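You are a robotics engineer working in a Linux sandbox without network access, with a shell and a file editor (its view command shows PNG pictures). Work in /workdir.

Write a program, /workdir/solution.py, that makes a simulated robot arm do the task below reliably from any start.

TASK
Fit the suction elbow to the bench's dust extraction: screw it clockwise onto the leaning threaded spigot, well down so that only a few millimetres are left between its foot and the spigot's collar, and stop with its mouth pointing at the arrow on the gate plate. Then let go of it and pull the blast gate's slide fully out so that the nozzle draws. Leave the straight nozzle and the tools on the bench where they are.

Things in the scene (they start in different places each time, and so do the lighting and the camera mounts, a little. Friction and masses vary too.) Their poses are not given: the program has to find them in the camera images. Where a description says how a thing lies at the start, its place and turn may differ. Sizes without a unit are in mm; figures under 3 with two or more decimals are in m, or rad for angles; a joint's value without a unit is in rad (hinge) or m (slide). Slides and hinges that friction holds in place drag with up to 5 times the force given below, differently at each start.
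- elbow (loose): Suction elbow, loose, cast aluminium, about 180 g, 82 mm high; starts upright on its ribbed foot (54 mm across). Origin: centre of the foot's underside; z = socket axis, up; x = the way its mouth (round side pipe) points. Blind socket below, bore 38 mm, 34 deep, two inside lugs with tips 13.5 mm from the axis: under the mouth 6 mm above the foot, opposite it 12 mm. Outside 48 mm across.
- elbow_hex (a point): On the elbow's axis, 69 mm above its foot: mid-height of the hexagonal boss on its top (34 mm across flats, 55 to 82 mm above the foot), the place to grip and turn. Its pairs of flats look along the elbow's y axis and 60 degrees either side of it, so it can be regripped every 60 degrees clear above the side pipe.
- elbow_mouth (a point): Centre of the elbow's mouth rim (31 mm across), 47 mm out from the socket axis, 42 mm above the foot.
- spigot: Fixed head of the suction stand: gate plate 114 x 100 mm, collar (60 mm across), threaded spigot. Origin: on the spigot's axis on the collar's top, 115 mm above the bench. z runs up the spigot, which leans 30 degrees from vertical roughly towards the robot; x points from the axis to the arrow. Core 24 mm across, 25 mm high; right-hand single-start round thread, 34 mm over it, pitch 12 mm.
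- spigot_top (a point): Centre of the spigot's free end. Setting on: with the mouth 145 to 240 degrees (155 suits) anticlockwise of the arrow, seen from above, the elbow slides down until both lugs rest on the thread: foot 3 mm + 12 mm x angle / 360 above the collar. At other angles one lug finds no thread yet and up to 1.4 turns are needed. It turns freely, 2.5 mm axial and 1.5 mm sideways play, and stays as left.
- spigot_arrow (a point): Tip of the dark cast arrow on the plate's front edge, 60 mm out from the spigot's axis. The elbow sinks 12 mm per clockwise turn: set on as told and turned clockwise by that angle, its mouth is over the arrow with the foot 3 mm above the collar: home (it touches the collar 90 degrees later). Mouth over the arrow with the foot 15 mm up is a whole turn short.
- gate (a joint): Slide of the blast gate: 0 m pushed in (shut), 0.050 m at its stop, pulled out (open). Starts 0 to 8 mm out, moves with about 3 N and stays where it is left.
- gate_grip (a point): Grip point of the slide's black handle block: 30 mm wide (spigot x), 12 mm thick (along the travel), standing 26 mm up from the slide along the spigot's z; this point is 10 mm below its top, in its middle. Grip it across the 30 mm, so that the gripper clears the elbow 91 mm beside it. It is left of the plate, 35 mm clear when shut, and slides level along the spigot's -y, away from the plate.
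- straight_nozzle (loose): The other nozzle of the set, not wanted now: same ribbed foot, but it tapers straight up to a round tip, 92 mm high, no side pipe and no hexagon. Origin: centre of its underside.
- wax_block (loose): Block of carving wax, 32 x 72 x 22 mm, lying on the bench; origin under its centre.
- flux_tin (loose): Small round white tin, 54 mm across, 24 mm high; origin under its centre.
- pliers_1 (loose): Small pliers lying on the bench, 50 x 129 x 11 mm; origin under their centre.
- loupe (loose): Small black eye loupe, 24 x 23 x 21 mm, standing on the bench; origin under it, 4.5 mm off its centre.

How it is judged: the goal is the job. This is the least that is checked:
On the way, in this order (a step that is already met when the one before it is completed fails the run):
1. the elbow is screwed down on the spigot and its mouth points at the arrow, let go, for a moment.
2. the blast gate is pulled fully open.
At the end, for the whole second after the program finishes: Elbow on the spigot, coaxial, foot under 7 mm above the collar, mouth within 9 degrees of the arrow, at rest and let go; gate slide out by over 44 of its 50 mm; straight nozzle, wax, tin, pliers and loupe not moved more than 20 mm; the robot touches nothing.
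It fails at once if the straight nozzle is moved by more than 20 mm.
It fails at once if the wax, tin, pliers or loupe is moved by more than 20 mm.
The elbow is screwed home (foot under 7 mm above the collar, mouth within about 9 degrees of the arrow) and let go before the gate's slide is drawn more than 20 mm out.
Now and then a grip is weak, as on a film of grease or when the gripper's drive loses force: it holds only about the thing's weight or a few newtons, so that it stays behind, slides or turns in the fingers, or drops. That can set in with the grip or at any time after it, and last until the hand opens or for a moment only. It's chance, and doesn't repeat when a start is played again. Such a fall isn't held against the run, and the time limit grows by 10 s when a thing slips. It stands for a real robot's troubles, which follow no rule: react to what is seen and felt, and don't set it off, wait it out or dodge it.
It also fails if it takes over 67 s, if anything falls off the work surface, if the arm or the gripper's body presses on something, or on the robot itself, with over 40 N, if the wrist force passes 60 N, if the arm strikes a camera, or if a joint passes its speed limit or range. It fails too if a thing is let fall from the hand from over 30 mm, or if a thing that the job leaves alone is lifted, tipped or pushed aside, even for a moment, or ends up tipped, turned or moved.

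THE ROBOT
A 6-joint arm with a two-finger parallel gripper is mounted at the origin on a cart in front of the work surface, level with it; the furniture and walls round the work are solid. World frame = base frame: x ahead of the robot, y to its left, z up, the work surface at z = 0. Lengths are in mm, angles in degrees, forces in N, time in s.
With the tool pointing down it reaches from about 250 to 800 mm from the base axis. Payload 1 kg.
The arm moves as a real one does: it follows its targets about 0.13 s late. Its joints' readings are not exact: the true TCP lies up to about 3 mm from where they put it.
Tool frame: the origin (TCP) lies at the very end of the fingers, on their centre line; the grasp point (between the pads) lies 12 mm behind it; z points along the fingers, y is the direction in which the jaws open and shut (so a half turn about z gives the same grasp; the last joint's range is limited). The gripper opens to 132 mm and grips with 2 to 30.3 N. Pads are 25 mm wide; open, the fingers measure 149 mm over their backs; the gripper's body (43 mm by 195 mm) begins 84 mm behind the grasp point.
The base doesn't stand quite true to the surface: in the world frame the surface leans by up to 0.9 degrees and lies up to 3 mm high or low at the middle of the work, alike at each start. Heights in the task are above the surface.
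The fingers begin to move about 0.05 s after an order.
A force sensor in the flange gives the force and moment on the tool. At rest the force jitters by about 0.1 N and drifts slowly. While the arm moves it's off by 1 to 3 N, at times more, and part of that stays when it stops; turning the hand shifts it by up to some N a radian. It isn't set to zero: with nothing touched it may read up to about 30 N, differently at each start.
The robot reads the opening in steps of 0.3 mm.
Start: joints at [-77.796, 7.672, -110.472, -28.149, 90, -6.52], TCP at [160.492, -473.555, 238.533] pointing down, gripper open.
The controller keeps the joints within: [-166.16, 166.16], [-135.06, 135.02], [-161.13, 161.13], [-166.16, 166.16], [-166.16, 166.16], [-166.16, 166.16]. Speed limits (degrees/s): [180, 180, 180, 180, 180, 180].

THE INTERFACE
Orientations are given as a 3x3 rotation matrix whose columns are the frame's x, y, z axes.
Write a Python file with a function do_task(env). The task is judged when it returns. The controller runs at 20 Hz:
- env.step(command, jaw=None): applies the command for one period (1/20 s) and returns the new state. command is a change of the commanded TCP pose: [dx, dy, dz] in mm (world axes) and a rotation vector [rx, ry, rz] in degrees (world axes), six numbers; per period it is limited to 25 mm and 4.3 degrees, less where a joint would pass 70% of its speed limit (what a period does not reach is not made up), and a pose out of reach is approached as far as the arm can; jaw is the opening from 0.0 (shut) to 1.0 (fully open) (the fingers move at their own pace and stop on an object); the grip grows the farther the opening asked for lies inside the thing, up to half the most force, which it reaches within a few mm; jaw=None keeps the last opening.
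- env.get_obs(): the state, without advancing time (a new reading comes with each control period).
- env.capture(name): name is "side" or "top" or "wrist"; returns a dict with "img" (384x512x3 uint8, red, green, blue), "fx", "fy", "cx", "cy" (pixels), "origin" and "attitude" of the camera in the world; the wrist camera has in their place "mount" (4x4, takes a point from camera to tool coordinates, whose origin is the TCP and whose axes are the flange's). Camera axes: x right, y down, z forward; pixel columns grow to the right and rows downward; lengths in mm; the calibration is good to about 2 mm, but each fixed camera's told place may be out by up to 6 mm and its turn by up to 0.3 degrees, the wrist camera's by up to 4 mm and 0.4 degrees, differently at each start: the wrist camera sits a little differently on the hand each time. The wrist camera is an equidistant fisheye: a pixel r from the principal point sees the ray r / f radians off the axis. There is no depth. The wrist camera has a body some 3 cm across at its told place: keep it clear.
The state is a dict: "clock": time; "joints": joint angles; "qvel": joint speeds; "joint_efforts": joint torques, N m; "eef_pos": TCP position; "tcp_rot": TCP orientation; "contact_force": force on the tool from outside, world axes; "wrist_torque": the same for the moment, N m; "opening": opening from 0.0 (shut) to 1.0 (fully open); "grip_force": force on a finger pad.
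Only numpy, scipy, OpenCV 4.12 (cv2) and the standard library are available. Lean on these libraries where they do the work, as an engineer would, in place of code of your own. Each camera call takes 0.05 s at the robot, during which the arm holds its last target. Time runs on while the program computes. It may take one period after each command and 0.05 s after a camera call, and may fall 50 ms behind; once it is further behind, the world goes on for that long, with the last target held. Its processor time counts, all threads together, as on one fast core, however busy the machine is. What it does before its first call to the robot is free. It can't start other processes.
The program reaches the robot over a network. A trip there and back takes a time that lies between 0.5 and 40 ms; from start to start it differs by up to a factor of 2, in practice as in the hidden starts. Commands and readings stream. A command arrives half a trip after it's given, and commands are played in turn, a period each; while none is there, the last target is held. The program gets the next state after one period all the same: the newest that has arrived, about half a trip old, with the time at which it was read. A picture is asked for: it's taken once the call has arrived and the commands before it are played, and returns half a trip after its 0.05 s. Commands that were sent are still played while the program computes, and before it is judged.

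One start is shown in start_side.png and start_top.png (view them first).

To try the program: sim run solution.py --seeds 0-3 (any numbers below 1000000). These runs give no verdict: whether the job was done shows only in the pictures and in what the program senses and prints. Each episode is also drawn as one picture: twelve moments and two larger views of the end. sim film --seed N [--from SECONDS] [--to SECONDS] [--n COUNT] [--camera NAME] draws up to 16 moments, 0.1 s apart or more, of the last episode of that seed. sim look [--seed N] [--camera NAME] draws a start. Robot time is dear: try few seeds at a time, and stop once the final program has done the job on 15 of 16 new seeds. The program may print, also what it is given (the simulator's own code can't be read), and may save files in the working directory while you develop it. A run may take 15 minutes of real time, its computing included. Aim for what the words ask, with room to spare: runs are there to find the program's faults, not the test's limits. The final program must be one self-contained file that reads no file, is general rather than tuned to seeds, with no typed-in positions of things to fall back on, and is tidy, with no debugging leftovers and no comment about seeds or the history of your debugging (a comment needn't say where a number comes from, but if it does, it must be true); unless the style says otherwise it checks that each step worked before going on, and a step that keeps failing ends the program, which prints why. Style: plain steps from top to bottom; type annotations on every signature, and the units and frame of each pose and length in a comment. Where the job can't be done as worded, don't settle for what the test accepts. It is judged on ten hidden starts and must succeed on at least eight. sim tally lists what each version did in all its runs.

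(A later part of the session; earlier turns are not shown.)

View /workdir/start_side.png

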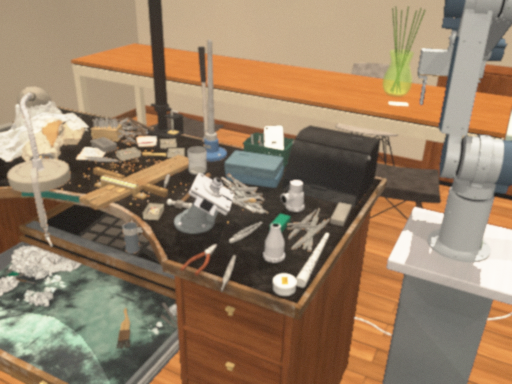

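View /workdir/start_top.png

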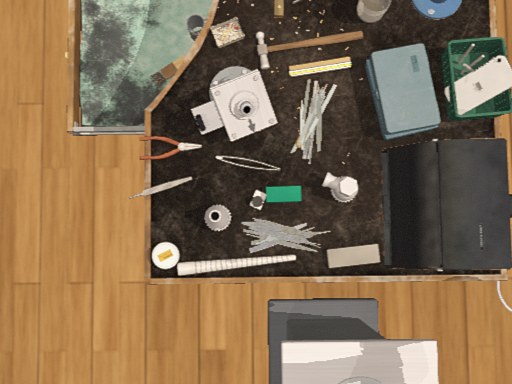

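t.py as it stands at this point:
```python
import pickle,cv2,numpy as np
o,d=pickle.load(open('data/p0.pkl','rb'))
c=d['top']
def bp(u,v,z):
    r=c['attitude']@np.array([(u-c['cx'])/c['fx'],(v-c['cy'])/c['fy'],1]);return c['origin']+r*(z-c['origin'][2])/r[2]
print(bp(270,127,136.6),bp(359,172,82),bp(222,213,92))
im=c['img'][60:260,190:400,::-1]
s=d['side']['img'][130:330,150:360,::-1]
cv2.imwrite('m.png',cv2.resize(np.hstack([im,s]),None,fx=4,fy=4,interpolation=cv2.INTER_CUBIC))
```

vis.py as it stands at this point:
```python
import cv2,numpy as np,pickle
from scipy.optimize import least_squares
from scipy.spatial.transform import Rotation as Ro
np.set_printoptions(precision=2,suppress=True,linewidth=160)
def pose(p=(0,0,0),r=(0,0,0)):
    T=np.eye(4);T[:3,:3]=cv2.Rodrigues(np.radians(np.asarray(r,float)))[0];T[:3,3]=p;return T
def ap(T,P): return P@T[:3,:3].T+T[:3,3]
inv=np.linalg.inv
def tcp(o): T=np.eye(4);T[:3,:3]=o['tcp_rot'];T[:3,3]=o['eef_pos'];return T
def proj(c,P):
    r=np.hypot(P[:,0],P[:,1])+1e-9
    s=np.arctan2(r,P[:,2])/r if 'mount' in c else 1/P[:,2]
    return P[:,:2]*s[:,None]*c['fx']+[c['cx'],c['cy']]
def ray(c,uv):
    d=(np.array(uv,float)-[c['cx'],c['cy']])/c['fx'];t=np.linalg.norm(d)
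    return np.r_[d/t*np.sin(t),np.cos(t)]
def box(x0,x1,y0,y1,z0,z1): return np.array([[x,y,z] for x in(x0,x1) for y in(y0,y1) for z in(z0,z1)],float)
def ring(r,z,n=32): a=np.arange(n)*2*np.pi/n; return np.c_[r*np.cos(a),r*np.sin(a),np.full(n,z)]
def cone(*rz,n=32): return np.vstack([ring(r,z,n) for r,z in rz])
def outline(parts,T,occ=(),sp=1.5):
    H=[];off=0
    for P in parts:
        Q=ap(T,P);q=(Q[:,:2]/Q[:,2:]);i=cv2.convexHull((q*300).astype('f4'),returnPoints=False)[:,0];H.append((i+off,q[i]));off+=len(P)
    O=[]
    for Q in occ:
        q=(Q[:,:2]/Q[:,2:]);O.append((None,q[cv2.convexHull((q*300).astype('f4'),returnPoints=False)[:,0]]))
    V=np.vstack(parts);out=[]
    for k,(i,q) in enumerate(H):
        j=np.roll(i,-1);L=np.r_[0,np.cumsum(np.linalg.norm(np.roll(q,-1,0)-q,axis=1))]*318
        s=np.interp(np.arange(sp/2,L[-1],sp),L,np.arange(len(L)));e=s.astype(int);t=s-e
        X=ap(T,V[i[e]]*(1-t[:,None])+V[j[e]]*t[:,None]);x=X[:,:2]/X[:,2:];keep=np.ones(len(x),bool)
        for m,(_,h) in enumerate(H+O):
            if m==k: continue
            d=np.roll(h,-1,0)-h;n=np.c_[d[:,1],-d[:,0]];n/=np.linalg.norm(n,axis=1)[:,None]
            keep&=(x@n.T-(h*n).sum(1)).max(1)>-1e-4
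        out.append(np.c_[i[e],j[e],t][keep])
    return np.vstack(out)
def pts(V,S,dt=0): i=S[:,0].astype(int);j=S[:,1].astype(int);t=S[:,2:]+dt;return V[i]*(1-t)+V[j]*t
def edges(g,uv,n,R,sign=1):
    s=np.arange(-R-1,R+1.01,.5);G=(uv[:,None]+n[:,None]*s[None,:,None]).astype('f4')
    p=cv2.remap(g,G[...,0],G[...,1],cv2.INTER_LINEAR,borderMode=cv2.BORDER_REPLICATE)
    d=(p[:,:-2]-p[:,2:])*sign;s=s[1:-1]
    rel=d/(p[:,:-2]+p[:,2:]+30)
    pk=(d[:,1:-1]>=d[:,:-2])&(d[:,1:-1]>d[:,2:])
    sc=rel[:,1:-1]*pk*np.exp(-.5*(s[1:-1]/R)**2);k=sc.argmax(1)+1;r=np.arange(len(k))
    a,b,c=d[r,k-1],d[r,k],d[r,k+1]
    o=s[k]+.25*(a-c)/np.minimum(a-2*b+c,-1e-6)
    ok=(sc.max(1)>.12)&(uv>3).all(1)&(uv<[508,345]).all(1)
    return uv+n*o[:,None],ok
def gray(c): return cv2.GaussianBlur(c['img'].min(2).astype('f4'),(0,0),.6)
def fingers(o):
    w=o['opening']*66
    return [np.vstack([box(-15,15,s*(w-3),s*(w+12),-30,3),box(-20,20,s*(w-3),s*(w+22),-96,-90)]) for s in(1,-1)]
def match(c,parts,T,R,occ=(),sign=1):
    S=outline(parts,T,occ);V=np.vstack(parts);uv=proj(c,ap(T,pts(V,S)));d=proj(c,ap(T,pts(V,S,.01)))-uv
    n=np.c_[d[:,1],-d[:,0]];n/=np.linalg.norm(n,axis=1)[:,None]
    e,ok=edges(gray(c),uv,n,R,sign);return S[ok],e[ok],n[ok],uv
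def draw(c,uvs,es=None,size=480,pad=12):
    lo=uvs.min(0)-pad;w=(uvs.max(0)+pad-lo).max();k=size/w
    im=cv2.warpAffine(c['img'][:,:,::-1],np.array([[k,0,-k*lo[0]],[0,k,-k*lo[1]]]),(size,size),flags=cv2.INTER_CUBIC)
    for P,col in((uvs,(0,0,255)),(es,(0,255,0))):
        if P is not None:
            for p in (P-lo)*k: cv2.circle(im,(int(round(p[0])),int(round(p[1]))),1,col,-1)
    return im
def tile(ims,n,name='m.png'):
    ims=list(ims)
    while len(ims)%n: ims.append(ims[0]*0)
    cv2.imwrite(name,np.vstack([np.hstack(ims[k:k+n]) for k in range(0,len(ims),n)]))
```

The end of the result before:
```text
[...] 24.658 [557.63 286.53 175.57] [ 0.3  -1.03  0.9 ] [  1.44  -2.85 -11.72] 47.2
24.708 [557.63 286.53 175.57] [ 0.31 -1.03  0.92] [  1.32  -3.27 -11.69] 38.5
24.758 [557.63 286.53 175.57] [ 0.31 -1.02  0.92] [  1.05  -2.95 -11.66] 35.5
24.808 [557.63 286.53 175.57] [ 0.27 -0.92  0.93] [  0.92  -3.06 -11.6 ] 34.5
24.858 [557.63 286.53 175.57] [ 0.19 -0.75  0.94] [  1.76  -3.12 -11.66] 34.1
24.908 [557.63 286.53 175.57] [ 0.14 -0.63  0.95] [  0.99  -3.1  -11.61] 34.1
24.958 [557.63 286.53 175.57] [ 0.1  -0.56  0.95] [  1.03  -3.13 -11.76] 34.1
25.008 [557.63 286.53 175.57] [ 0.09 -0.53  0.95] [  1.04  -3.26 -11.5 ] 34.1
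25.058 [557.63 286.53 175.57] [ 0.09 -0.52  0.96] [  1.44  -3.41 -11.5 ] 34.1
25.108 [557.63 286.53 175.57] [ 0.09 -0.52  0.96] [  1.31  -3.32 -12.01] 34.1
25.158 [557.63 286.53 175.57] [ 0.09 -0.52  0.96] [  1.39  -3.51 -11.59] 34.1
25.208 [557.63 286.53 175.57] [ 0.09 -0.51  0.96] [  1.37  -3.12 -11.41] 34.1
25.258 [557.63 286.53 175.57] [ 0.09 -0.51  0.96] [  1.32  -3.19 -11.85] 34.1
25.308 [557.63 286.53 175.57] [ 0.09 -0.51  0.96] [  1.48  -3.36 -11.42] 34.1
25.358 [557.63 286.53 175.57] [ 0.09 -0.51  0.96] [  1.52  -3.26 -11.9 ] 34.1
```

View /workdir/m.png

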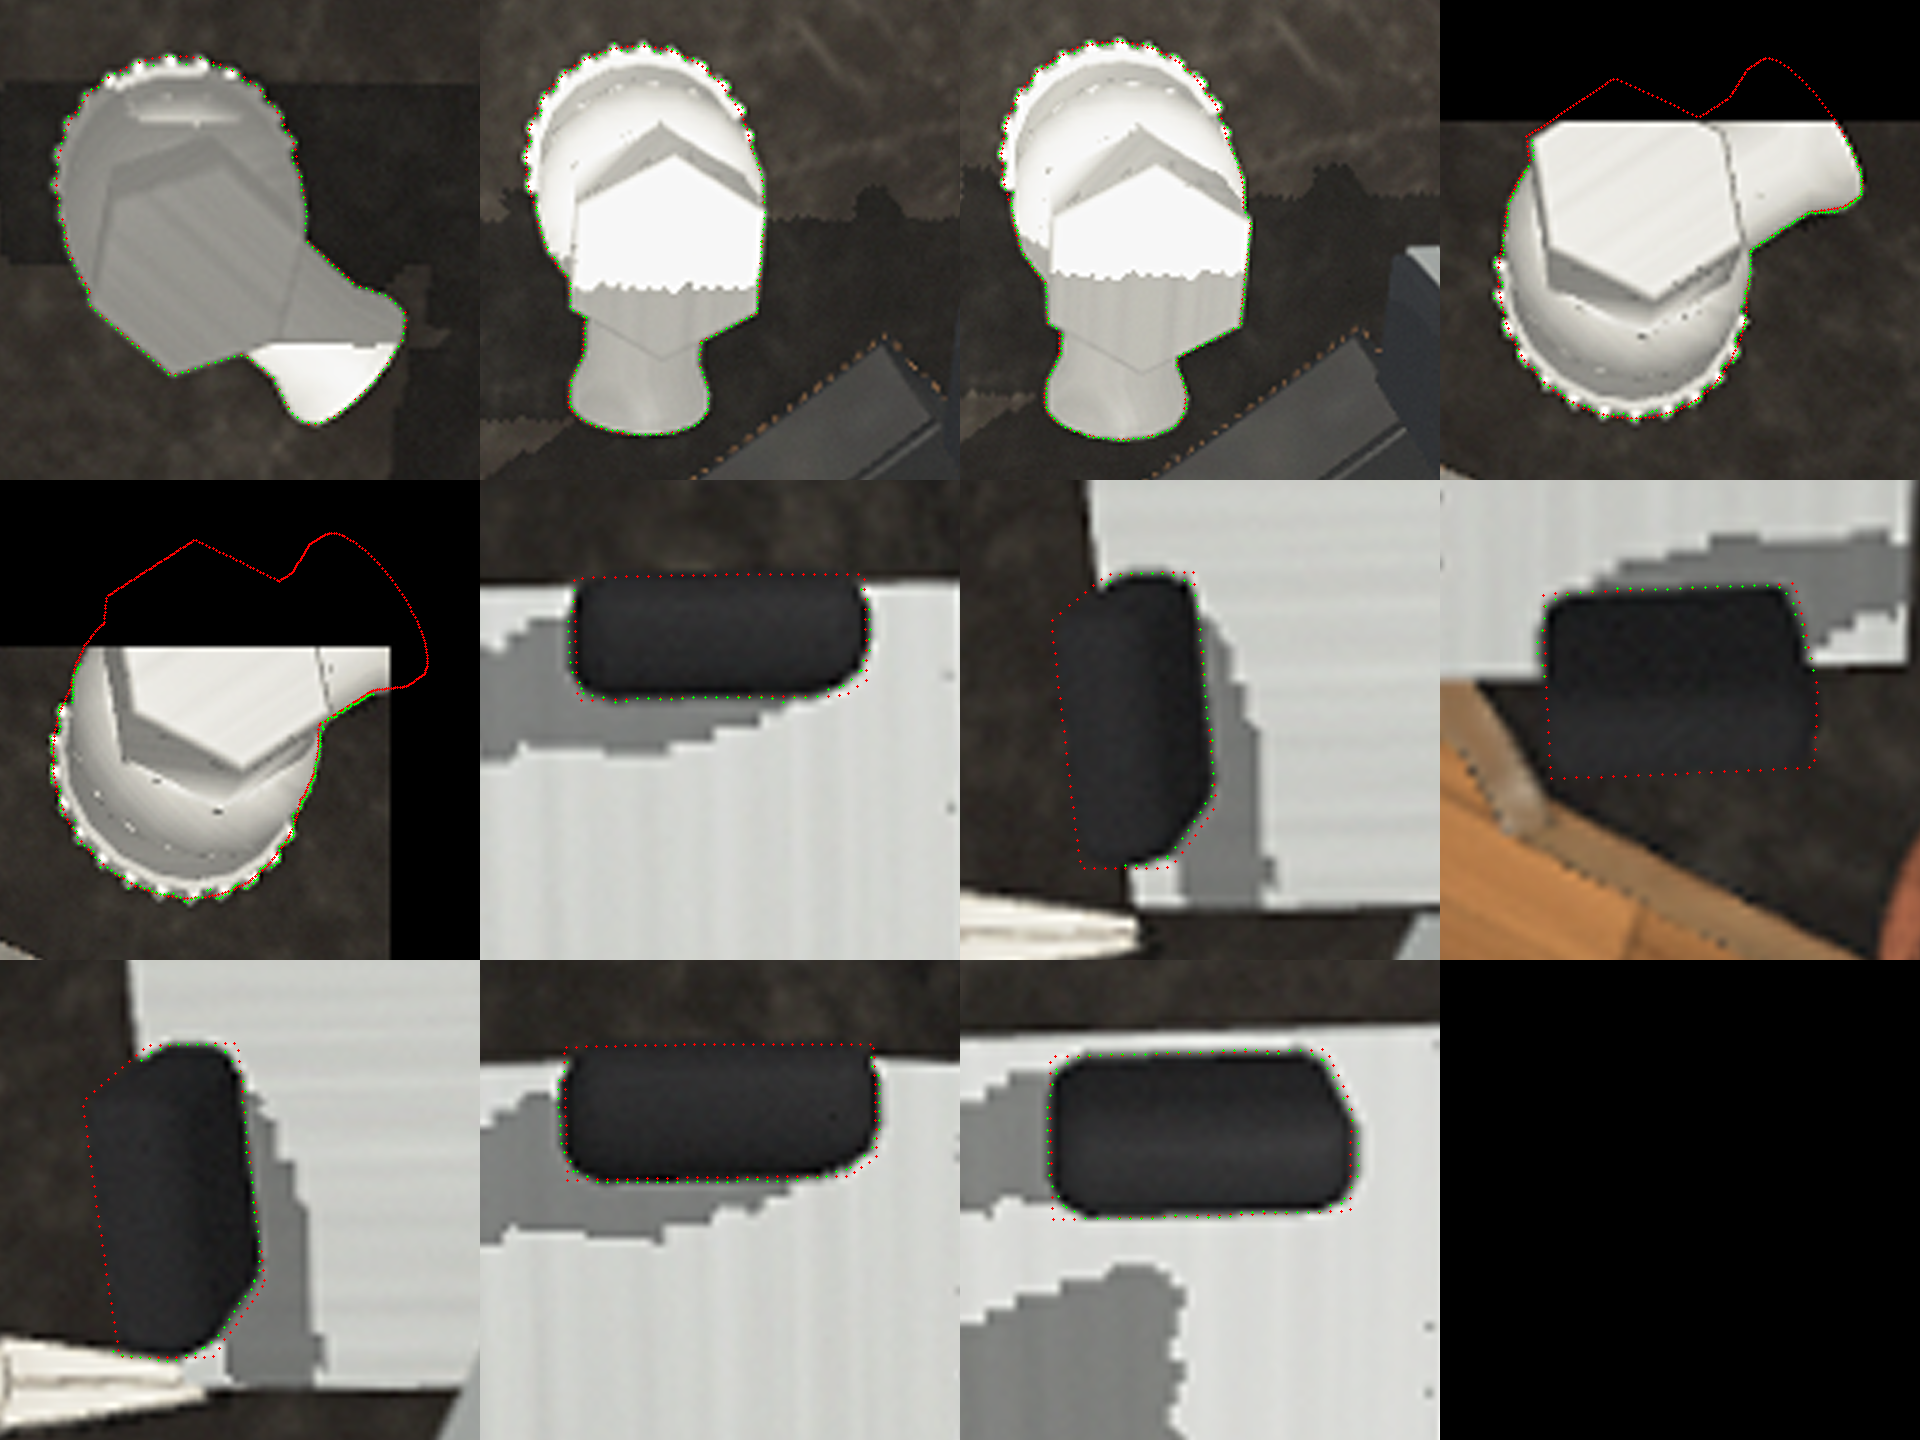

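```bash
cd /workdir; cat > solution.py <<'E'
"""Screw the suction elbow onto the leaning spigot, let go of it, and pull the blast gate open.

Lengths are in mm, angles in degrees, forces in N. A pose is a 4x4 matrix; "world <- elbow" is the
pose that takes points from the elbow's frame to the world's. Things are located by fitting the
outlines of simple solid models to the edges in the camera pictures.
"""
from collections import deque
from dataclasses import dataclass, field
from typing import Any, Sequence

import cv2
import numpy as np
from numpy.linalg import inv, norm
from scipy.optimize import least_squares
from scipy.spatial.transform import Rotation

Array = np.ndarray


class StepFailed(Exception):
    """A step did not work and trying it again will not help."""


# ---------------------------------------------------------------- geometry

def pose(shift: Sequence[float] = (0, 0, 0), turn: Sequence[float] = (0, 0, 0)) -> Array:
    """Pose from a shift (mm) and a rotation vector (degrees), both in the parent frame."""
    result = np.eye(4)
    result[:3, :3] = cv2.Rodrigues(np.radians(np.asarray(turn, float)))[0]
    result[:3, 3] = shift
    return result


def apply(transform: Array, points: Array) -> Array:
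    """Points (mm) taken from a pose's own frame to its parent frame."""
    return points @ transform[:3, :3].T + transform[:3, 3]


def difference(goal: Array, start: Array) -> Array:
    """Shift (mm) and rotation vector (degrees) from one pose to another, in their parent frame."""
    turn = Rotation.from_matrix(goal[:3, :3] @ start[:3, :3].T).as_rotvec(degrees=True)
    return np.r_[goal[:3, 3] - start[:3, 3], turn]


def wrap(angle: float) -> float:
    """The same angle within -180 to 180 degrees."""
    return (angle + 180) % 360 - 180


def heading(transform: Array) -> float:
    """Angle (degrees) of a pose's x axis, anticlockwise about its parent's z axis."""
    return float(np.degrees(np.arctan2(transform[1, 0], transform[0, 0])))


def lean(transform: Array) -> float:
    """Angle (degrees) between a pose's z axis and its parent's."""
    return float(np.degrees(np.arccos(np.clip(transform[2, 2], -1, 1))))


def box(xs: Sequence[float], ys: Sequence[float], zs: Sequence[float]) -> Array:
    """Corners of a box between the given bounds (mm)."""
    return np.array([[x, y, z] for x in xs for y in ys for z in zs], float)


def turned(*profile: tuple[float, float], sides: int = 32) -> Array:
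    """Corners of a solid round the z axis, from (radius, z) pairs in mm."""
    angles = np.arange(sides) * 2 * np.pi / sides
    return np.array([[r * np.cos(a), r * np.sin(a), z] for r, z in profile for a in angles])


# ---------------------------------------------------------------- the things

@dataclass
class Shape:
    """A thing as convex pieces, each given by its corners (mm, in the thing's own frame)."""
    solids: list[Array]                               # together they make the bright outline
    faces: list[Array] = field(default_factory=list)  # bright faces within that outline
    holes: list[Array] = field(default_factory=list)  # dark openings within it
    blind: list[Array] = field(default_factory=list)  # places where the outline is not used


PIPE = pose((0, 0, 42), (0, 90, 0))  # elbow <- side pipe, mm
ELBOW = Shape(
    solids=[turned((26.9, 0), (26.9, 9.3)),
            turned((24, 5), (24, 44), (18, 55)),
            turned((19.63, 55), (19.63, 82), sides=6),
            apply(PIPE, turned((12.9, 0), (12.9, 36))),
            apply(PIPE, turned((12.9, 36), (15.5, 43.3), (15.5, 47)))],
    faces=[turned((19.63, 82), sides=6)])
PLATE = box((-52, 62), (-50, 50), (-28.5, -9.8))  # mm, spigot frame
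STAND = Shape(solids=[PLATE, box((-28, 28), (-98, -40), (-19, -17.6))],
              holes=[turned((7.9, 25.4))],
              blind=[box((-32, 32), (-110, -92), (-20, -17))])
SLIDE = Shape(solids=[box((-28, 28), (-98, -60), (-19, -17.6))],  # spigot frame when shut
              blind=[box((-32, 32), (-85, -50), (-20, -17)), box((-17, 17), (-99, -83), (-18, 9))])

SPIGOT_HEIGHT = 115.0  # mm, collar's top above the bench
SPIGOT_LEAN = 30.0     # degrees from vertical
SPIGOT_LENGTH = 25.0   # mm, spigot z of its free end
PITCH = 12.0           # mm along spigot z per turn
HOME_GAP = 3.0         # mm, spigot z of the elbow's foot when home
SET_ON_ANGLE = 162.0   # degrees, mouth anticlockwise of the arrow
GATE_TRAVEL = 50.0     # mm along spigot -y
HEX_WIDTH = 34.0       # mm across flats
HANDLE_WIDTH = 30.0    # mm along spigot x
JAW_SPAN = 132.0       # mm along tool y, fully open
JAW_READY = 62.0       # mm along tool y, open enough to pass over hexagon or handle
PERIOD = 0.05          # s
DOWN = pose(turn=(180, 0, 0))  # thing <- tool, the fingers pointing along the thing's -z


# ---------------------------------------------------------------- seeing

@dataclass
class View:
    """A picture and where it was taken from."""
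    grey: Array          # brightness; coloured things count as dark
    focal: Array         # pixels
    centre: Array        # pixels
    fisheye: bool
    carrier: Array       # world <- tool, mm; identity for a fixed camera
    mount: Array         # carrier <- camera, mm
    hand: list[Array]    # convex pieces that hide the scene, mm, carrier frame

    @property
    def camera(self) -> Array:
        """World <- camera, mm."""
        return self.carrier @ self.mount

    def project(self, points: Array) -> Array:
        """Pixels of points (mm, camera frame)."""
        radius = np.hypot(points[:, 0], points[:, 1]) + 1e-9
        scale = np.arctan2(radius, points[:, 2]) / radius if self.fisheye else 1 / points[:, 2]
        return points[:, :2] * scale[:, None] * self.focal + self.centre

    def point_at(self, pixel: Array, height: float) -> Array:
        """Point (mm, world) that a fixed camera sees in a pixel at a height (mm, world z)."""
        ray = self.camera[:3, :3] @ np.r_[(pixel - self.centre) / self.focal, 1]
        return self.camera[:3, 3] + ray * (height - self.camera[2, 3]) / ray[2]


def make_view(shot: dict, carrier: Array, mount: Array, hand: list[Array]) -> View:
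    """View of a camera call's result; frames as in View."""
    grey = cv2.GaussianBlur(shot["img"].min(axis=2).astype(np.float32), (0, 0), 0.6)
    return View(grey, np.array([shot["fx"], shot["fy"]]), np.array([shot["cx"], shot["cy"]]),
                "mount" in shot, carrier, mount, hand)


def sample(image: Array, pixels: Array) -> Array:
    """Interpolated values of an image at a 2D grid of pixels."""
    return cv2.remap(image, pixels.astype(np.float32), None, cv2.INTER_LINEAR,
                     borderMode=cv2.BORDER_REPLICATE)


def outline(view: View, shape: Shape, place: Array) -> tuple[Array, Array, Array]:
    """Visible edges of a shape at a place (world <- thing, mm).

    Returns points on them (mm, thing's frame), their pixels, and normals towards the dark side.
    """
    seen = inv(view.camera) @ place  # camera <- thing

    def rim(corners: Array) -> Array:
        flat = (corners[:, :2] / corners[:, 2:] * view.focal).astype(np.float32)
        return corners[cv2.convexHull(flat, returnPoints=False)[:, 0]]

    solids, faces, holes, blind = ([rim(apply(seen, piece)) for piece in pieces] for pieces in
                                   (shape.solids, shape.faces, shape.holes, shape.blind))
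    blind += [rim(apply(inv(view.mount), piece)) for piece in view.hand]
    points, tangents, owners = [], [], []
    for index, loop in enumerate(solids + faces + [hole[::-1] for hole in holes]):
        closed = np.vstack([loop, loop[:1]])
        sides = np.diff(closed, axis=0)
        run = np.r_[0, np.cumsum(norm(np.diff(view.project(closed), axis=0), axis=1))]
        along = np.interp(np.arange(0.7, run[-1], 1.5), run, np.arange(len(run)))
        side = along.astype(int)
        points.append(loop[side] + sides[side] * (along - side)[:, None])
        tangents.append(sides[side])
        owners.append(np.full(len(side), index))
    points, tangents, owners = np.vstack(points), np.vstack(tangents), np.concatenate(owners)

    pixels = view.project(points)
    visible = ((pixels > 3) & (pixels < np.array(view.grey.shape[::-1]) - 4)).all(axis=1)
    for index, loop in enumerate(solids + blind):
        covered = (points @ np.cross(loop, np.roll(loop, -1, axis=0)).T > 1e-3).all(axis=1)
        if index < len(solids):
            covered &= (owners != index) & (owners < len(solids))
        visible &= ~covered
    ahead = view.project(points + 0.01 * tangents) - pixels
    normals = np.c_[ahead[:, 1], -ahead[:, 0]] / norm(ahead, axis=1)[:, None]
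    return apply(inv(seen), points[visible]), pixels[visible], normals[visible]


def nearest_edges(view: View, pixels: Array, normals: Array, reach: float) -> tuple[Array, Array]:
    """Pixels of the bright-to-dark edges within reach (pixels) along normals, and which exist."""
    offsets = np.arange(-reach - 1, reach + 1.01, 0.5)
    profile = sample(view.grey, pixels[:, None] + normals[:, None] * offsets[:, None])
    fall = profile[:, :-2] - profile[:, 2:]
    before, here, after = fall[:, :-2], fall[:, 1:-1], fall[:, 2:]
    offsets = offsets[2:-2]
    merit = here / (2 * profile[:, 2:-2] + 30) * ((here >= before) & (here > after))
    merit = merit * np.exp(-0.5 * (offsets / reach) ** 2)
    best = np.arange(len(pixels)), merit.argmax(axis=1)
    exact = offsets + 0.25 * (before - after) / np.minimum(before - 2 * here + after, -1e-6)
    return pixels + normals * exact[best][:, None], merit[best] > 0.015


@dataclass
class Fit:
    """A shape's pose as seen."""
    place: Array    # world <- thing, mm
    mount: Array    # carrier <- camera, mm
    support: float  # share of the outline that lies on an edge in the pictures


def fit(views: list[View], shape: Shape, guess: Array, doubt: Sequence[float],
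        reaches: Sequence[float] = (10, 6, 3, 2), mount_doubt: Sequence[float] = ()) -> Fit:
    """Refine a guess (world <- thing, mm) until the shape's outline lies on the edges in the views.

    doubt is how far the guess may be out along (mm) and about (degrees) the thing's axes. With a
    mount_doubt (the same, tool axes) the wrist camera's mount is calibrated as well.
    """
    spread = np.r_[doubt, mount_doubt]

    def unpack(state: Array) -> tuple[Array, Array]:
        change = state * spread
        mount = views[0].mount
        if len(mount_doubt):
            mount = pose(change[6:9]) @ mount @ pose(turn=change[9:])
        return guess @ pose(change[:3], change[3:6]), mount

    def misses(state: Array, matches: list[tuple[View, Array, Array, Array]]) -> Array:
        place, mount = unpack(state)
        gaps = [((view.project(apply(inv(view.carrier @ mount) @ place, points)) - edges)
                 * normals).sum(axis=1) for view, points, edges, normals in matches]
        return np.concatenate(gaps)

    def cost(state: Array, matches: list[tuple[View, Array, Array, Array]], scale: float) -> Array:
        gaps = misses(state, matches) / scale
        return np.r_[np.sign(gaps) * np.sqrt(np.log1p(gaps ** 2)), 2 * state]  # robust in the gaps only

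    state, support = np.zeros(len(spread)), 0.0
    for reach in reaches:
        place, mount = unpack(state)
        matches, total = [], 0
        for view in views:
            points, pixels, normals = outline(replace(view, mount=mount), shape, place)
            if len(points) < 10:
                return Fit(place, mount, 0.0)
            edges, found = nearest_edges(view, pixels, normals, reach)
            matches.append((view, points[found], edges[found], normals[found]))
            total += len(points)
        state = least_squares(cost, state, args=(matches, reach / 4), ftol=1e-3, max_nfev=15).x
        support = float((abs(misses(state, matches)) < 0.9).sum() / total)
    return Fit(*unpack(state), support)


def search(view: View, shape: Shape, rests: list[Array], middle: Sequence[float],
           radii: tuple[float, float]) -> Fit:
    """Find a shape anywhere in a fixed camera's picture.

    rests are the poses (world <- thing, mm) it may have but for a level shift. It is sought in each
    bright patch that holds a disc within radii (mm), centred near middle (mm, thing's frame).
    """
    level, _ = cv2.threshold(view.grey.astype(np.uint8), 0, 255, cv2.THRESH_OTSU)
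    bright = cv2.morphologyEx((view.grey > 0.85 * level).astype(np.uint8), cv2.MORPH_CLOSE, np.ones((2, 2)))
    gaps, _ = ndimage.label(bright == 0)
    bright[np.bincount(gaps.ravel())[gaps] < 200] = 1
    depth = cv2.distanceTransform(bright, cv2.DIST_L2, 5)
    depth *= view.camera[2, 3] / view.focal[0]  # mm on the bench
    peaks, count = ndimage.label((depth == ndimage.maximum_filter(depth, 15))
                                 & (depth > radii[0]) & (depth < radii[1]))
    slope = np.dstack(np.gradient(cv2.GaussianBlur(np.log(view.grey + 15), (0, 0), 1.0))[::-1])
    darkening = -slope / (norm(slope, axis=2, keepdims=True) + 0.08)
    span = 0.6 * radii[0] * view.focal[0] / view.camera[2, 3] + 3
    shifts = np.mgrid[-span:span:1.5, -span:span:1.5].reshape(2, -1).T  # pixels

    candidates = []
    for row, column in ndimage.center_of_mass(peaks > 0, peaks, range(1, count + 1)):
        patch = np.array([column, row])
        for rest in rests:
            centre = apply(rest, np.array(middle, float))
            place = pose(view.point_at(patch, centre[2]) - centre) @ rest
            _, pixels, normals = outline(view, replace(shape, faces=[]), place)
            if len(pixels) < 50:
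                continue
            scores = (sample(darkening, shifts[:, None] + pixels) * normals).sum(axis=2).mean(axis=1)
            shift = view.point_at(patch + shifts[scores.argmax()], centre[2]) - centre
            candidates.append((scores.max(), pose(shift) @ rest))
    if not candidates:
        return Fit(np.eye(4), view.mount, 0.0)
    score, place = max(candidates, key=lambda candidate: candidate[0])
    return Fit(place, view.mount, float(score))


# ---------------------------------------------------------------- moving

def wrist_angle(tool: Array) -> float:
    """Angle (degrees) of the last joint at a tool pose (world <- tool, mm)."""
    x, y, _ = apply(tool, np.array([0, 0, -215.6]))  # mm, world: where the last two axes meet
    base = np.arctan2(y, x) - np.arcsin(56.8 / np.hypot(x, y))  # the arm is 56.8 mm beside its base axis
    across = np.array([np.sin(base), -np.cos(base), 0]) @ tool[:3, :3]
    return float(np.degrees(np.arctan2(across[0], across[1])))


class Robot:
    """The arm, its hand and its cameras."""

    def __init__(self, env: Any) -> None:
        self.env = env
        self.state = env.get_obs()
        self.targets = deque([self.tool] * 4, maxlen=4)  # world <- tool, mm; the arm is at the oldest
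        self.mount = env.capture("wrist")["mount"]       # tool <- camera, mm

    @property
    def tool(self) -> Array:
        """World <- tool as the joints read, mm."""
        result = pose(self.state["eef_pos"])
        result[:3, :3] = self.state["tcp_rot"]
        return result

    @property
    def target(self) -> Array:
        """World <- tool as last asked for, mm."""
        return self.targets[-1]

    @property
    def force(self) -> Array:
        """Force on the tool, N, tool axes, with the sensor's offset in it."""
        return self.state["contact_force"] @ self.state["tcp_rot"]

    @property
    def opening(self) -> float:
        """Gap between the pads, mm along tool y."""
        return self.state["opening"] * JAW_SPAN

    def step(self, target: Array, exact: bool = False, gap: float | None = None) -> None:
        """One period towards target (world <- tool, mm); exact also trims off the arm's droop."""
        command = difference(target, self.target)
        if exact:
            command += 0.15 * difference(self.targets[0], self.tool)
        self.targets.append(target)
        self.state = self.env.step(command, None if gap is None else gap / JAW_SPAN)

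    def settle(self, periods: int = 6) -> Array:
        """Come to rest on the target; returns the force there (N, tool axes)."""
        forces = []
        for index in range(periods):
            self.step(self.target, exact=index >= 3)
            forces.append(self.force)
        return np.mean(forces[-3:], axis=0)

    def move(self, goal: Array, speed: float = 350.0, gap: float | None = None) -> None:
        """Go straight to goal (world <- tool, mm) at speed (mm/s), within the last joint's range."""
        start = self.target
        swing = Rotation.align_vectors(goal[:3, 2], start[:3, 2])[0].as_rotvec(degrees=True)
        twist = heading(inv(pose(turn=swing) @ start) @ goal)
        twist += 360 * round((wrist_angle(goal) - wrist_angle(start) - twist) / 360)
        shift = goal[:3, 3] - start[:3, 3]
        seconds = max(norm(shift) / speed, np.hypot(norm(swing), twist) / 80)
        pace = np.convolve(np.ones(int(seconds / PERIOD) + 1), np.hanning(9)[1:-1])
        for share in np.cumsum(pace) / pace.sum():
            target = pose(turn=swing * share) @ start @ pose(turn=(0, 0, twist * share))
            target[:3, 3] = start[:3, 3] + shift * share
            self.step(target, gap=gap)

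    def set_jaws(self, gap: float) -> None:
        """Ask for a gap (mm along tool y) and wait until the fingers stop."""
        for index in range(30):
            before = self.opening
            self.step(self.target, gap=gap)
            if index >= 5 and abs(self.opening - before) < 0.2:
                return

    def holds(self, width: float) -> bool:
        """Whether the shut fingers rest on something about this wide (mm along tool y)."""
        return -2.5 < self.opening - width < 6

    def look(self) -> View:
        """Wrist picture; the arm must be at rest."""
        shot = self.env.capture("wrist")
        self.state = self.env.get_obs()
        inner = self.opening / 2 - 1.5
        hand = [np.vstack([box((-14, 14), (side * inner, side * (inner + 12)), (-30, 2)),
                           box((-18, 18), (side * inner, side * (inner + 24)), (-96, -90))])
                for side in (1, -1)]
        hand.append(box((-23, 23), (-98, 98), (-130, -94)))
        return make_view(shot, self.tool, self.mount, hand)

    def look_from_above(self) -> View:
        """Picture of the fixed top camera."""
        shot = self.env.capture("top")
        camera = pose(shot["origin"])  # world <- camera, mm
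        camera[:3, :3] = shot["attitude"]
        return make_view(shot, np.eye(4), camera, [])

E
sed -i 's/import dataclass, field$/import dataclass, field, replace/; s/^from scipy.optimize/from scipy import ndimage\nfrom scipy.optimize/' solution.py
cat > dbg.py <<'E'
from solution import *
import pickle,time
from vis import draw,tile,tcp
def show(img,view,shape,place,size=400,reach=2,**k):
    _,px,n=outline(view,shape,place);e,f=nearest_edges(view,px,n,reach,**k)
    return draw({'img':img},px,e[f],size)
def topview(c):
    T=pose(c['origin']);T[:3,:3]=c['attitude'];return make_view(c,np.eye(4),T,[])
E
cat > t.py <<'E'
from dbg import *
import sys
o,d=pickle.load(open('data/p0.pkl','rb'));c=d['top'];ims=[]
for s in range(int(sys.argv[1]),int(sys.argv[2])):
    c['img']=cv2.imread(f'looks/top_{s}.png')[:,:,::-1];v=topview(c);t=time.process_time()
    a=search(v,STAND,[pose((0,0,115),(0,0,y))@pose(turn=(0,30,0)) for y in range(120,241,5)],(5,0,-10),(40,75))
    b=search(v,ELBOW,[pose(turn=(0,0,y)) for y in range(0,360,12)],(0,0,25),(18,38))
    print(s,round(time.process_time()-t,2),a.place[:3,3],round(heading(a.place)),round(a.support,2),b.place[:3,3],round(heading(b.place)),round(b.support,2))
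    ims+=[show(c['img'],v,STAND,a.place,240),show(c['img'],v,ELBOW,b.place,240)]
tile(ims,8)
E
python3 t.py 0 12
```

View /workdir/m.png

```text
0 0.76 [610.49 207.69 115.  ] -165 0.7 [525.64  25.31   0.  ] -132 0.79
1 0.85 [672.87 272.12 115.  ] -145 0.67 [462.93  46.87   0.  ] 24 0.77
2 0.56 [619.17 290.7  115.  ] -160 0.64 [475.52  14.55   0.  ] 72 0.76
3 0.64 [603.55 203.56 115.  ] -150 0.65 [462.94  44.8    0.  ] -36 0.78
4 1.05 [613.5  229.23 115.  ] -145 0.66 [409.3  334.97   0.  ] -60 0.81
5 0.8 [621.37 250.18 115.  ] -160 0.67 [404.11 352.38   0.  ] 132 0.78
6 0.6 [620.37 252.1  115.  ] -155 0.64 [433.   332.15   0.  ] 0 0.77
7 0.62 [647.37 294.89 115.  ] -160 0.71 [503.56  48.48   0.  ] -168 0.77
8 0.57 [618.35 266.82 115.  ] -145 0.71 [463.13 292.2    0.  ] 36 0.78
9 0.61 [632.35 266.13 115.  ] -165 0.71 [435.   350.72   0.  ] 180 0.8
10 0.73 [634.4  263.11 115.  ] -160 0.67 [411.36 334.99   0.  ] -12 0.76
11 0.83 [575.26 247.06 115.  ] -165 0.67 [410.22 369.94   0.  ] -144 0.79
```

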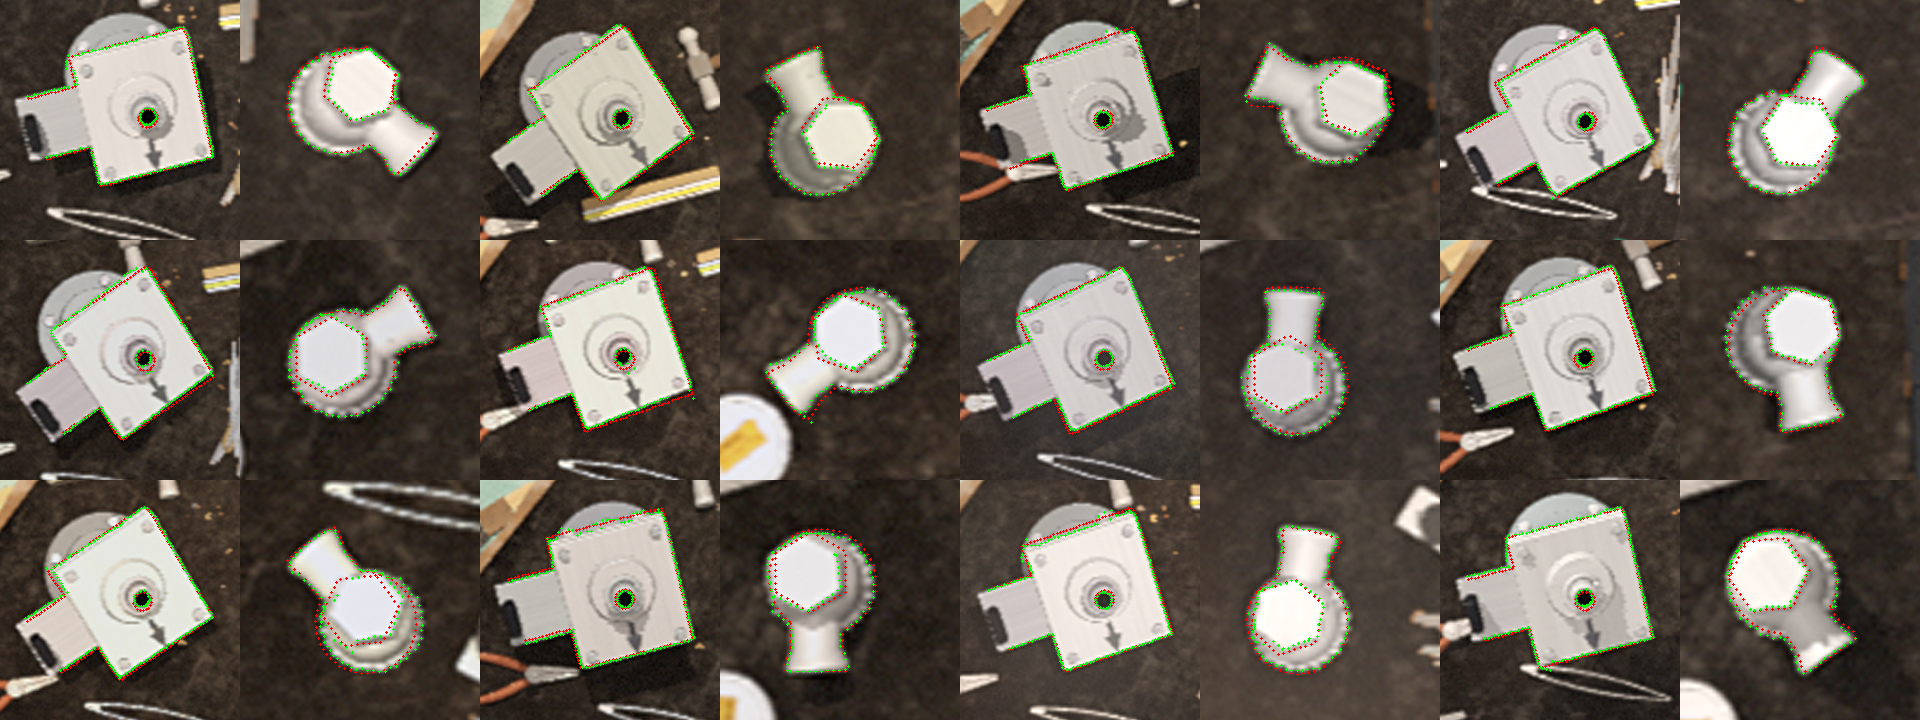

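```bash
cd /workdir; python3 - <<'E'
s=open('solution.py').read()
s=s.replace('''that a fixed camera sees in a pixel at a height (mm, world z)."""
        ray = self.camera[:3, :3] @ np.r_[(pixel - self.centre) / self.focal, 1]
        return self.camera[:3, 3] + ray * (height - self.camera[2, 3]) / ray[2]
''','''seen in a pixel at a height (mm, world z)."""
        flat = (pixel - self.centre) / self.focal
        ahead = np.cos(norm(flat)) / np.sinc(norm(flat) / np.pi) if self.fisheye else 1.0
        ray = self.camera[:3, :3] @ np.r_[flat, ahead]
        return self.camera[:3, 3] + ray * (height - self.camera[2, 3]) / ray[2]

    @cached_property
    def darkening(self) -> Array:
        """Per pixel, the way in which the picture darkens: of length near 1 on a clear edge."""
        slope = np.dstack(np.gradient(cv2.GaussianBlur(np.log(self.grey + 15), (0, 0), 1.0))[::-1])
        return -slope / (norm(slope, axis=2, keepdims=True) + 0.08)
''').replace("from typing","from functools import cached_property\nfrom typing")
a=s.index("    slope = np.dstack(np.gradient(cv2.GaussianBlur(np.log(view");b=s.index("# ---------------------------------------------------------------- moving")
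s=s[:a]+'''    best = Fit(np.eye(4), view.mount, 0.0)
    for row, column in ndimage.center_of_mass(peaks > 0, peaks, range(1, count + 1)):
        for rest in rests:
            centre = apply(rest, np.array(middle, float))  # mm, world
            place = pose(view.point_at(np.array([column, row]), centre[2]) - centre) @ rest
            found = nudge(view, shape, place, 0.3 * radii[0] + 3)
            if found.support > best.support:
                best = found
    return best


'''+s[b:]
s=s.replace('''def search(view''','''def nudge(view: View, shape: Shape, place: Array, span: float) -> Fit:
    """Shift a place (world <- thing, mm) level by up to span (pixels) to where it matches best."""
    points, pixels, normals = outline(view, replace(shape, faces=[]), place)
    if len(pixels) < 50:
        return Fit(place, view.mount, 0.0)
    shifts = np.mgrid[-span:span:1.5, -span:span:1.5].reshape(2, -1).T  # pixels
    scores = (sample(view.darkening, shifts[:, None] + pixels).reshape(len(shifts), -1)
              @ normals.ravel().astype(np.float32)) / len(pixels)
    centre = apply(place, points).mean(axis=0)  # mm, world
    pixel = view.project(apply(inv(view.camera), centre[None]))[0] + shifts[scores.argmax()]
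    return Fit(pose(view.point_at(pixel, centre[2]) - centre) @ place, view.mount, float(scores.max()))


def search(view''')
s+='''
# ---------------------------------------------------------------- the steps

GRIP_HEIGHT = 60.5  # mm, elbow z of the fingertips: on the hexagon, above the side pipe


def facing(thing: Array, tip: Sequence[float], angle: float) -> Array:
    """World <- tool (mm): fingers along a thing's -z, ending at tip (mm, thing's frame), turned by angle."""
    return thing @ pose(tip, (0, 0, angle)) @ DOWN


def on_thread(angle: float, lift: float = 0.0) -> Array:
    """Spigot <- elbow (mm) with angle (degrees) left to turn, lift (mm) above resting on the thread."""
    return pose((0, 0, HOME_GAP + PITCH * angle / 360 + lift), (0, 0, angle))


def measure_stand(robot: Robot, rough: Array) -> Array:
    views = []
    for angle, height in ((105, 110), (180, 55), (255, 75)):
        robot.move(facing(rough, (0, 0, height), angle))
        robot.settle()
        views.append(robot.look())
    rough = nudge(views[0], STAND, rough, 27).place
    found = fit(views, STAND, rough, (10, 10, 10, 2, 2, 6), (14, 8, 4, 2, 2), (2.5, 2.5, 1.5, 0.25, 0.25, 0.25))
    print('stand',found.support,difference(found.mount,robot.mount).round(2),found.place[:3,3].round(1),lean(found.place))
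    robot.mount = found.mount
    return found.place


def do_task(env: Any) -> None:
    cv2.setNumThreads(1)
    robot = Robot(env)
    top = robot.look_from_above()
    a=search(top,STAND,[pose((0,0,115),(0,0,y))@pose(turn=(0,30,0)) for y in range(120,241,5)],(5,0,-10),(40,75))
    b=search(top,ELBOW,[pose(turn=(0,0,y)) for y in range(0,360,12)],(0,0,25),(18,38))
    spigot=measure_stand(robot,a.place)
    elbow=b.place
    k=min((60,120),key=lambda k:abs(wrist_angle(facing(elbow,(0,0,60),k))+40))
    robot.move(pose((0,0,40))@robot.target)
    robot.move(facing(elbow,(0,0,170),k),gap=90);robot.settle();v=robot.look()
    f=fit([v],ELBOW,nudge(v,ELBOW,elbow,24).place,(8,8,3,.6,.6,12));print('elbow',f.support,f.place[:3,3].round(1),heading(f.place));elbow=f.place
    robot.move(facing(elbow,(0,0,95),k),gap=JAW_READY);robot.settle();v2=robot.look()
    f=fit([v,v2],ELBOW,elbow,(3,3,3,.6,.6,3),(4,2));print('elbow',f.support,f.place[:3,3].round(1),heading(f.place),lean(f.place));elbow=f.place
    robot.move(facing(elbow,(0,0,GRIP_HEIGHT),k),120);robot.settle(9);robot.look();robot.set_jaws(20)
    print('grip',robot.opening,robot.state['grip_force'],robot.state['clock'])
    hold=inv(robot.tool)@elbow
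    robot.look()
    robot.move(pose((0,0,90))@robot.target);robot.settle();v=robot.look()
    f=fit([v],ELBOW,robot.tool@hold,(1,1,1,1,1,1),(4,2,2));print('hold',f.support,difference(inv(robot.tool)@f.place,hold).round(2))
    robot.move(pose((0,0,80))@robot.target)
    robot.move(spigot@on_thread(SET_ON_ANGLE,50)@inv(hold));robot.settle();v=robot.look()
    f=fit([v],ELBOW,robot.tool@hold,(1,1,1,1,1,1),(4,2,2));print('hold',f.support,difference(inv(robot.tool)@f.place,hold).round(2))
    robot.move(spigot@on_thread(SET_ON_ANGLE,21)@inv(hold),100);f0=robot.settle(12);robot.look()
    print('down',robot.state['clock'])
    for lift in np.r_[np.arange(21,3,-.7),np.arange(3,-4,-.25)]:
        robot.step(spigot@on_thread(SET_ON_ANGLE,lift)@inv(hold),True)
        if (robot.force-f0)[2]<-4: break
    z=(inv(spigot@on_thread(SET_ON_ANGLE))@robot.tool@hold)[:3,3];print('contact',lift,z,robot.state['clock'])
    if z[2]>3: return
    lift=z[2]+1.2
    robot.move(spigot@on_thread(SET_ON_ANGLE,lift)@inv(hold));robot.settle();robot.look()
    for a in np.linspace(SET_ON_ANGLE,0,60):
        robot.step(spigot@on_thread(a,lift)@inv(hold),True)
        if norm(robot.force-f0)>25: print('jam');break
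    robot.settle();robot.look();robot.set_jaws(JAW_READY);robot.look()
    print('released',robot.state['clock'])
    robot.move(robot.target@pose((0,0,-45)));robot.set_jaws(132);robot.look()
    robot.move(facing(spigot,(0,60,110),90));robot.settle();robot.look()
    robot.move(facing(spigot,(0,-95,110),90),gap=JAW_READY);robot.settle();robot.look()
    robot.move(facing(spigot,(0,-95,30),90));robot.settle();robot.look()
    robot.move(facing(spigot,(0,-95,-12),90),120);f0=robot.settle();robot.set_jaws(15);print(robot.opening,robot.state['clock'])
    for y in np.r_[np.arange(0,40,2),np.arange(40,58,.6)]:
        robot.step(facing(spigot,(0,-95-y,-12),90),True)
        if norm(robot.force-f0)>22: break
    print(y,robot.state['clock'])
    robot.set_jaws(JAW_READY)
    robot.move(robot.target@pose((0,0,-50)));robot.settle();robot.look()
'''
open('solution.py','w').write(s)
E
cat > rec.py <<'E'

_do=do_task
class _Rec:
    def __init__(s,e): s.e=e;s.log=[];s.shots=[]
    def get_obs(s): return s.e.get_obs()
    def step(s,c,jaw=None):
        o=s.e.step(c,jaw);s.log.append(dict(o,cmd=c,jaw=jaw));return o
    def capture(s,n):
        c=s.e.capture(n);s.shots.append((n,c,s.e.get_obs()));return c
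_fits=[];_fit=fit
def fit(views,shape,guess,*a,**k):
    r=_fit(views,shape,guess,*a,**k)
    _fits.append(dict(views=[{n:getattr(v,n) for n in v.__dataclass_fields__} for v in views],shape=vars(shape),guess=guess,a=a,k=k,r=vars(r),shot=len(_env.shots)-1,t=_env.e.get_obs()['clock']));return r
def do_task(env):
    import pickle,glob,os
    global _env
    _env=_Rec(env)
    try: _do(_env)
    finally:
        n='/workdir/data/r_%s.pkl'%os.urandom(2).hex()
        print('saved',n,'t',env.get_obs()['clock']);pickle.dump((_env.log,_env.shots,_fits),open(n,'wb'))
E
cat solution.py rec.py > dev.py; sim run dev.py --seeds 0-1
```

```text
seed 0: ran (34.03 s, 0.78 s of it while the program computed)
  peaks (forces smoothed over 0.04 s; joint_speed as a share of its limit): {'wrist_N': 24.54, 'joint_speed': 0.44}
  printed:
    stand 0.9411764705882353 [ 2.23 -1.98  0.01 -0.34  0.08  0.01] [609.5 207.8 115.9] 29.81969165889277
    elbow 0.8423076923076923 [521.9  22.   -2.3] -131.8111872790503
    elbow 0.5841584158415841 [522.3  23.1   1.3] -131.63163605362539 1.2282849146204176
    grip 34.11969650986343 15.138841305106325 11.9333
    hold 0.669683257918552 [ 0.    0.16 -0.06 -0.2  -0.49 -0.2 ]
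    hold 0.6064814814814815 [-0.92 -0.45  2.71  0.65  0.34  0.01]
    down 17.1417
    contact -2.0 [ 0.42184316  1.20342662 -0.64112784] 19.4917
    released 24.125
    30.105614567526555 29.6417
    49.00000000000002 31.4417
    saved /workdir/data/r_c617.pkl t 32.7167
seed 1: ran (32.77 s, 0.87 s of it while the program computed)
  peaks (forces smoothed over 0.04 s; joint_speed as a share of its limit): {'wrist_N': 24.92, 'joint_speed': 0.46}
  printed:
    stand 0.9667497921862012 [ 1.04  3.47 -0.03  0.09  0.29 -0.04] [647.4 245.1 114.5] 29.791247160799173
    elbow 0.896551724137931 [429.   20.5  -5.9] 24.70627839777085
    elbow 0.7720125786163522 [429.3  21.   -3.5] 24.81473688324974 0.31576725435135833
    grip 34.11969650986343 15.23198421430484 11.575
    hold 0.7727272727272727 [ 0.78  1.15 -1.04  0.12  0.55 -0.19]
    hold 0.6584507042253521 [ 0.91  2.18 -1.16 -0.79  0.58 -0.91]
    down 15.8917
    contact -3.75 [-9.38778976e-04 -3.98499956e-03 -2.99946032e+00] 18.5917
    released 23.2167
    30.105614567526555 28.7833
    44.20000000000001 30.1833
    saved /workdir/data/r_a7e8.pkl t 31.4583
seed 0 drawn, picture: /workdir/pics/film_4_0.png
seed 1 drawn, picture: /workdir/pics/film_4_1.png
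2 run
```

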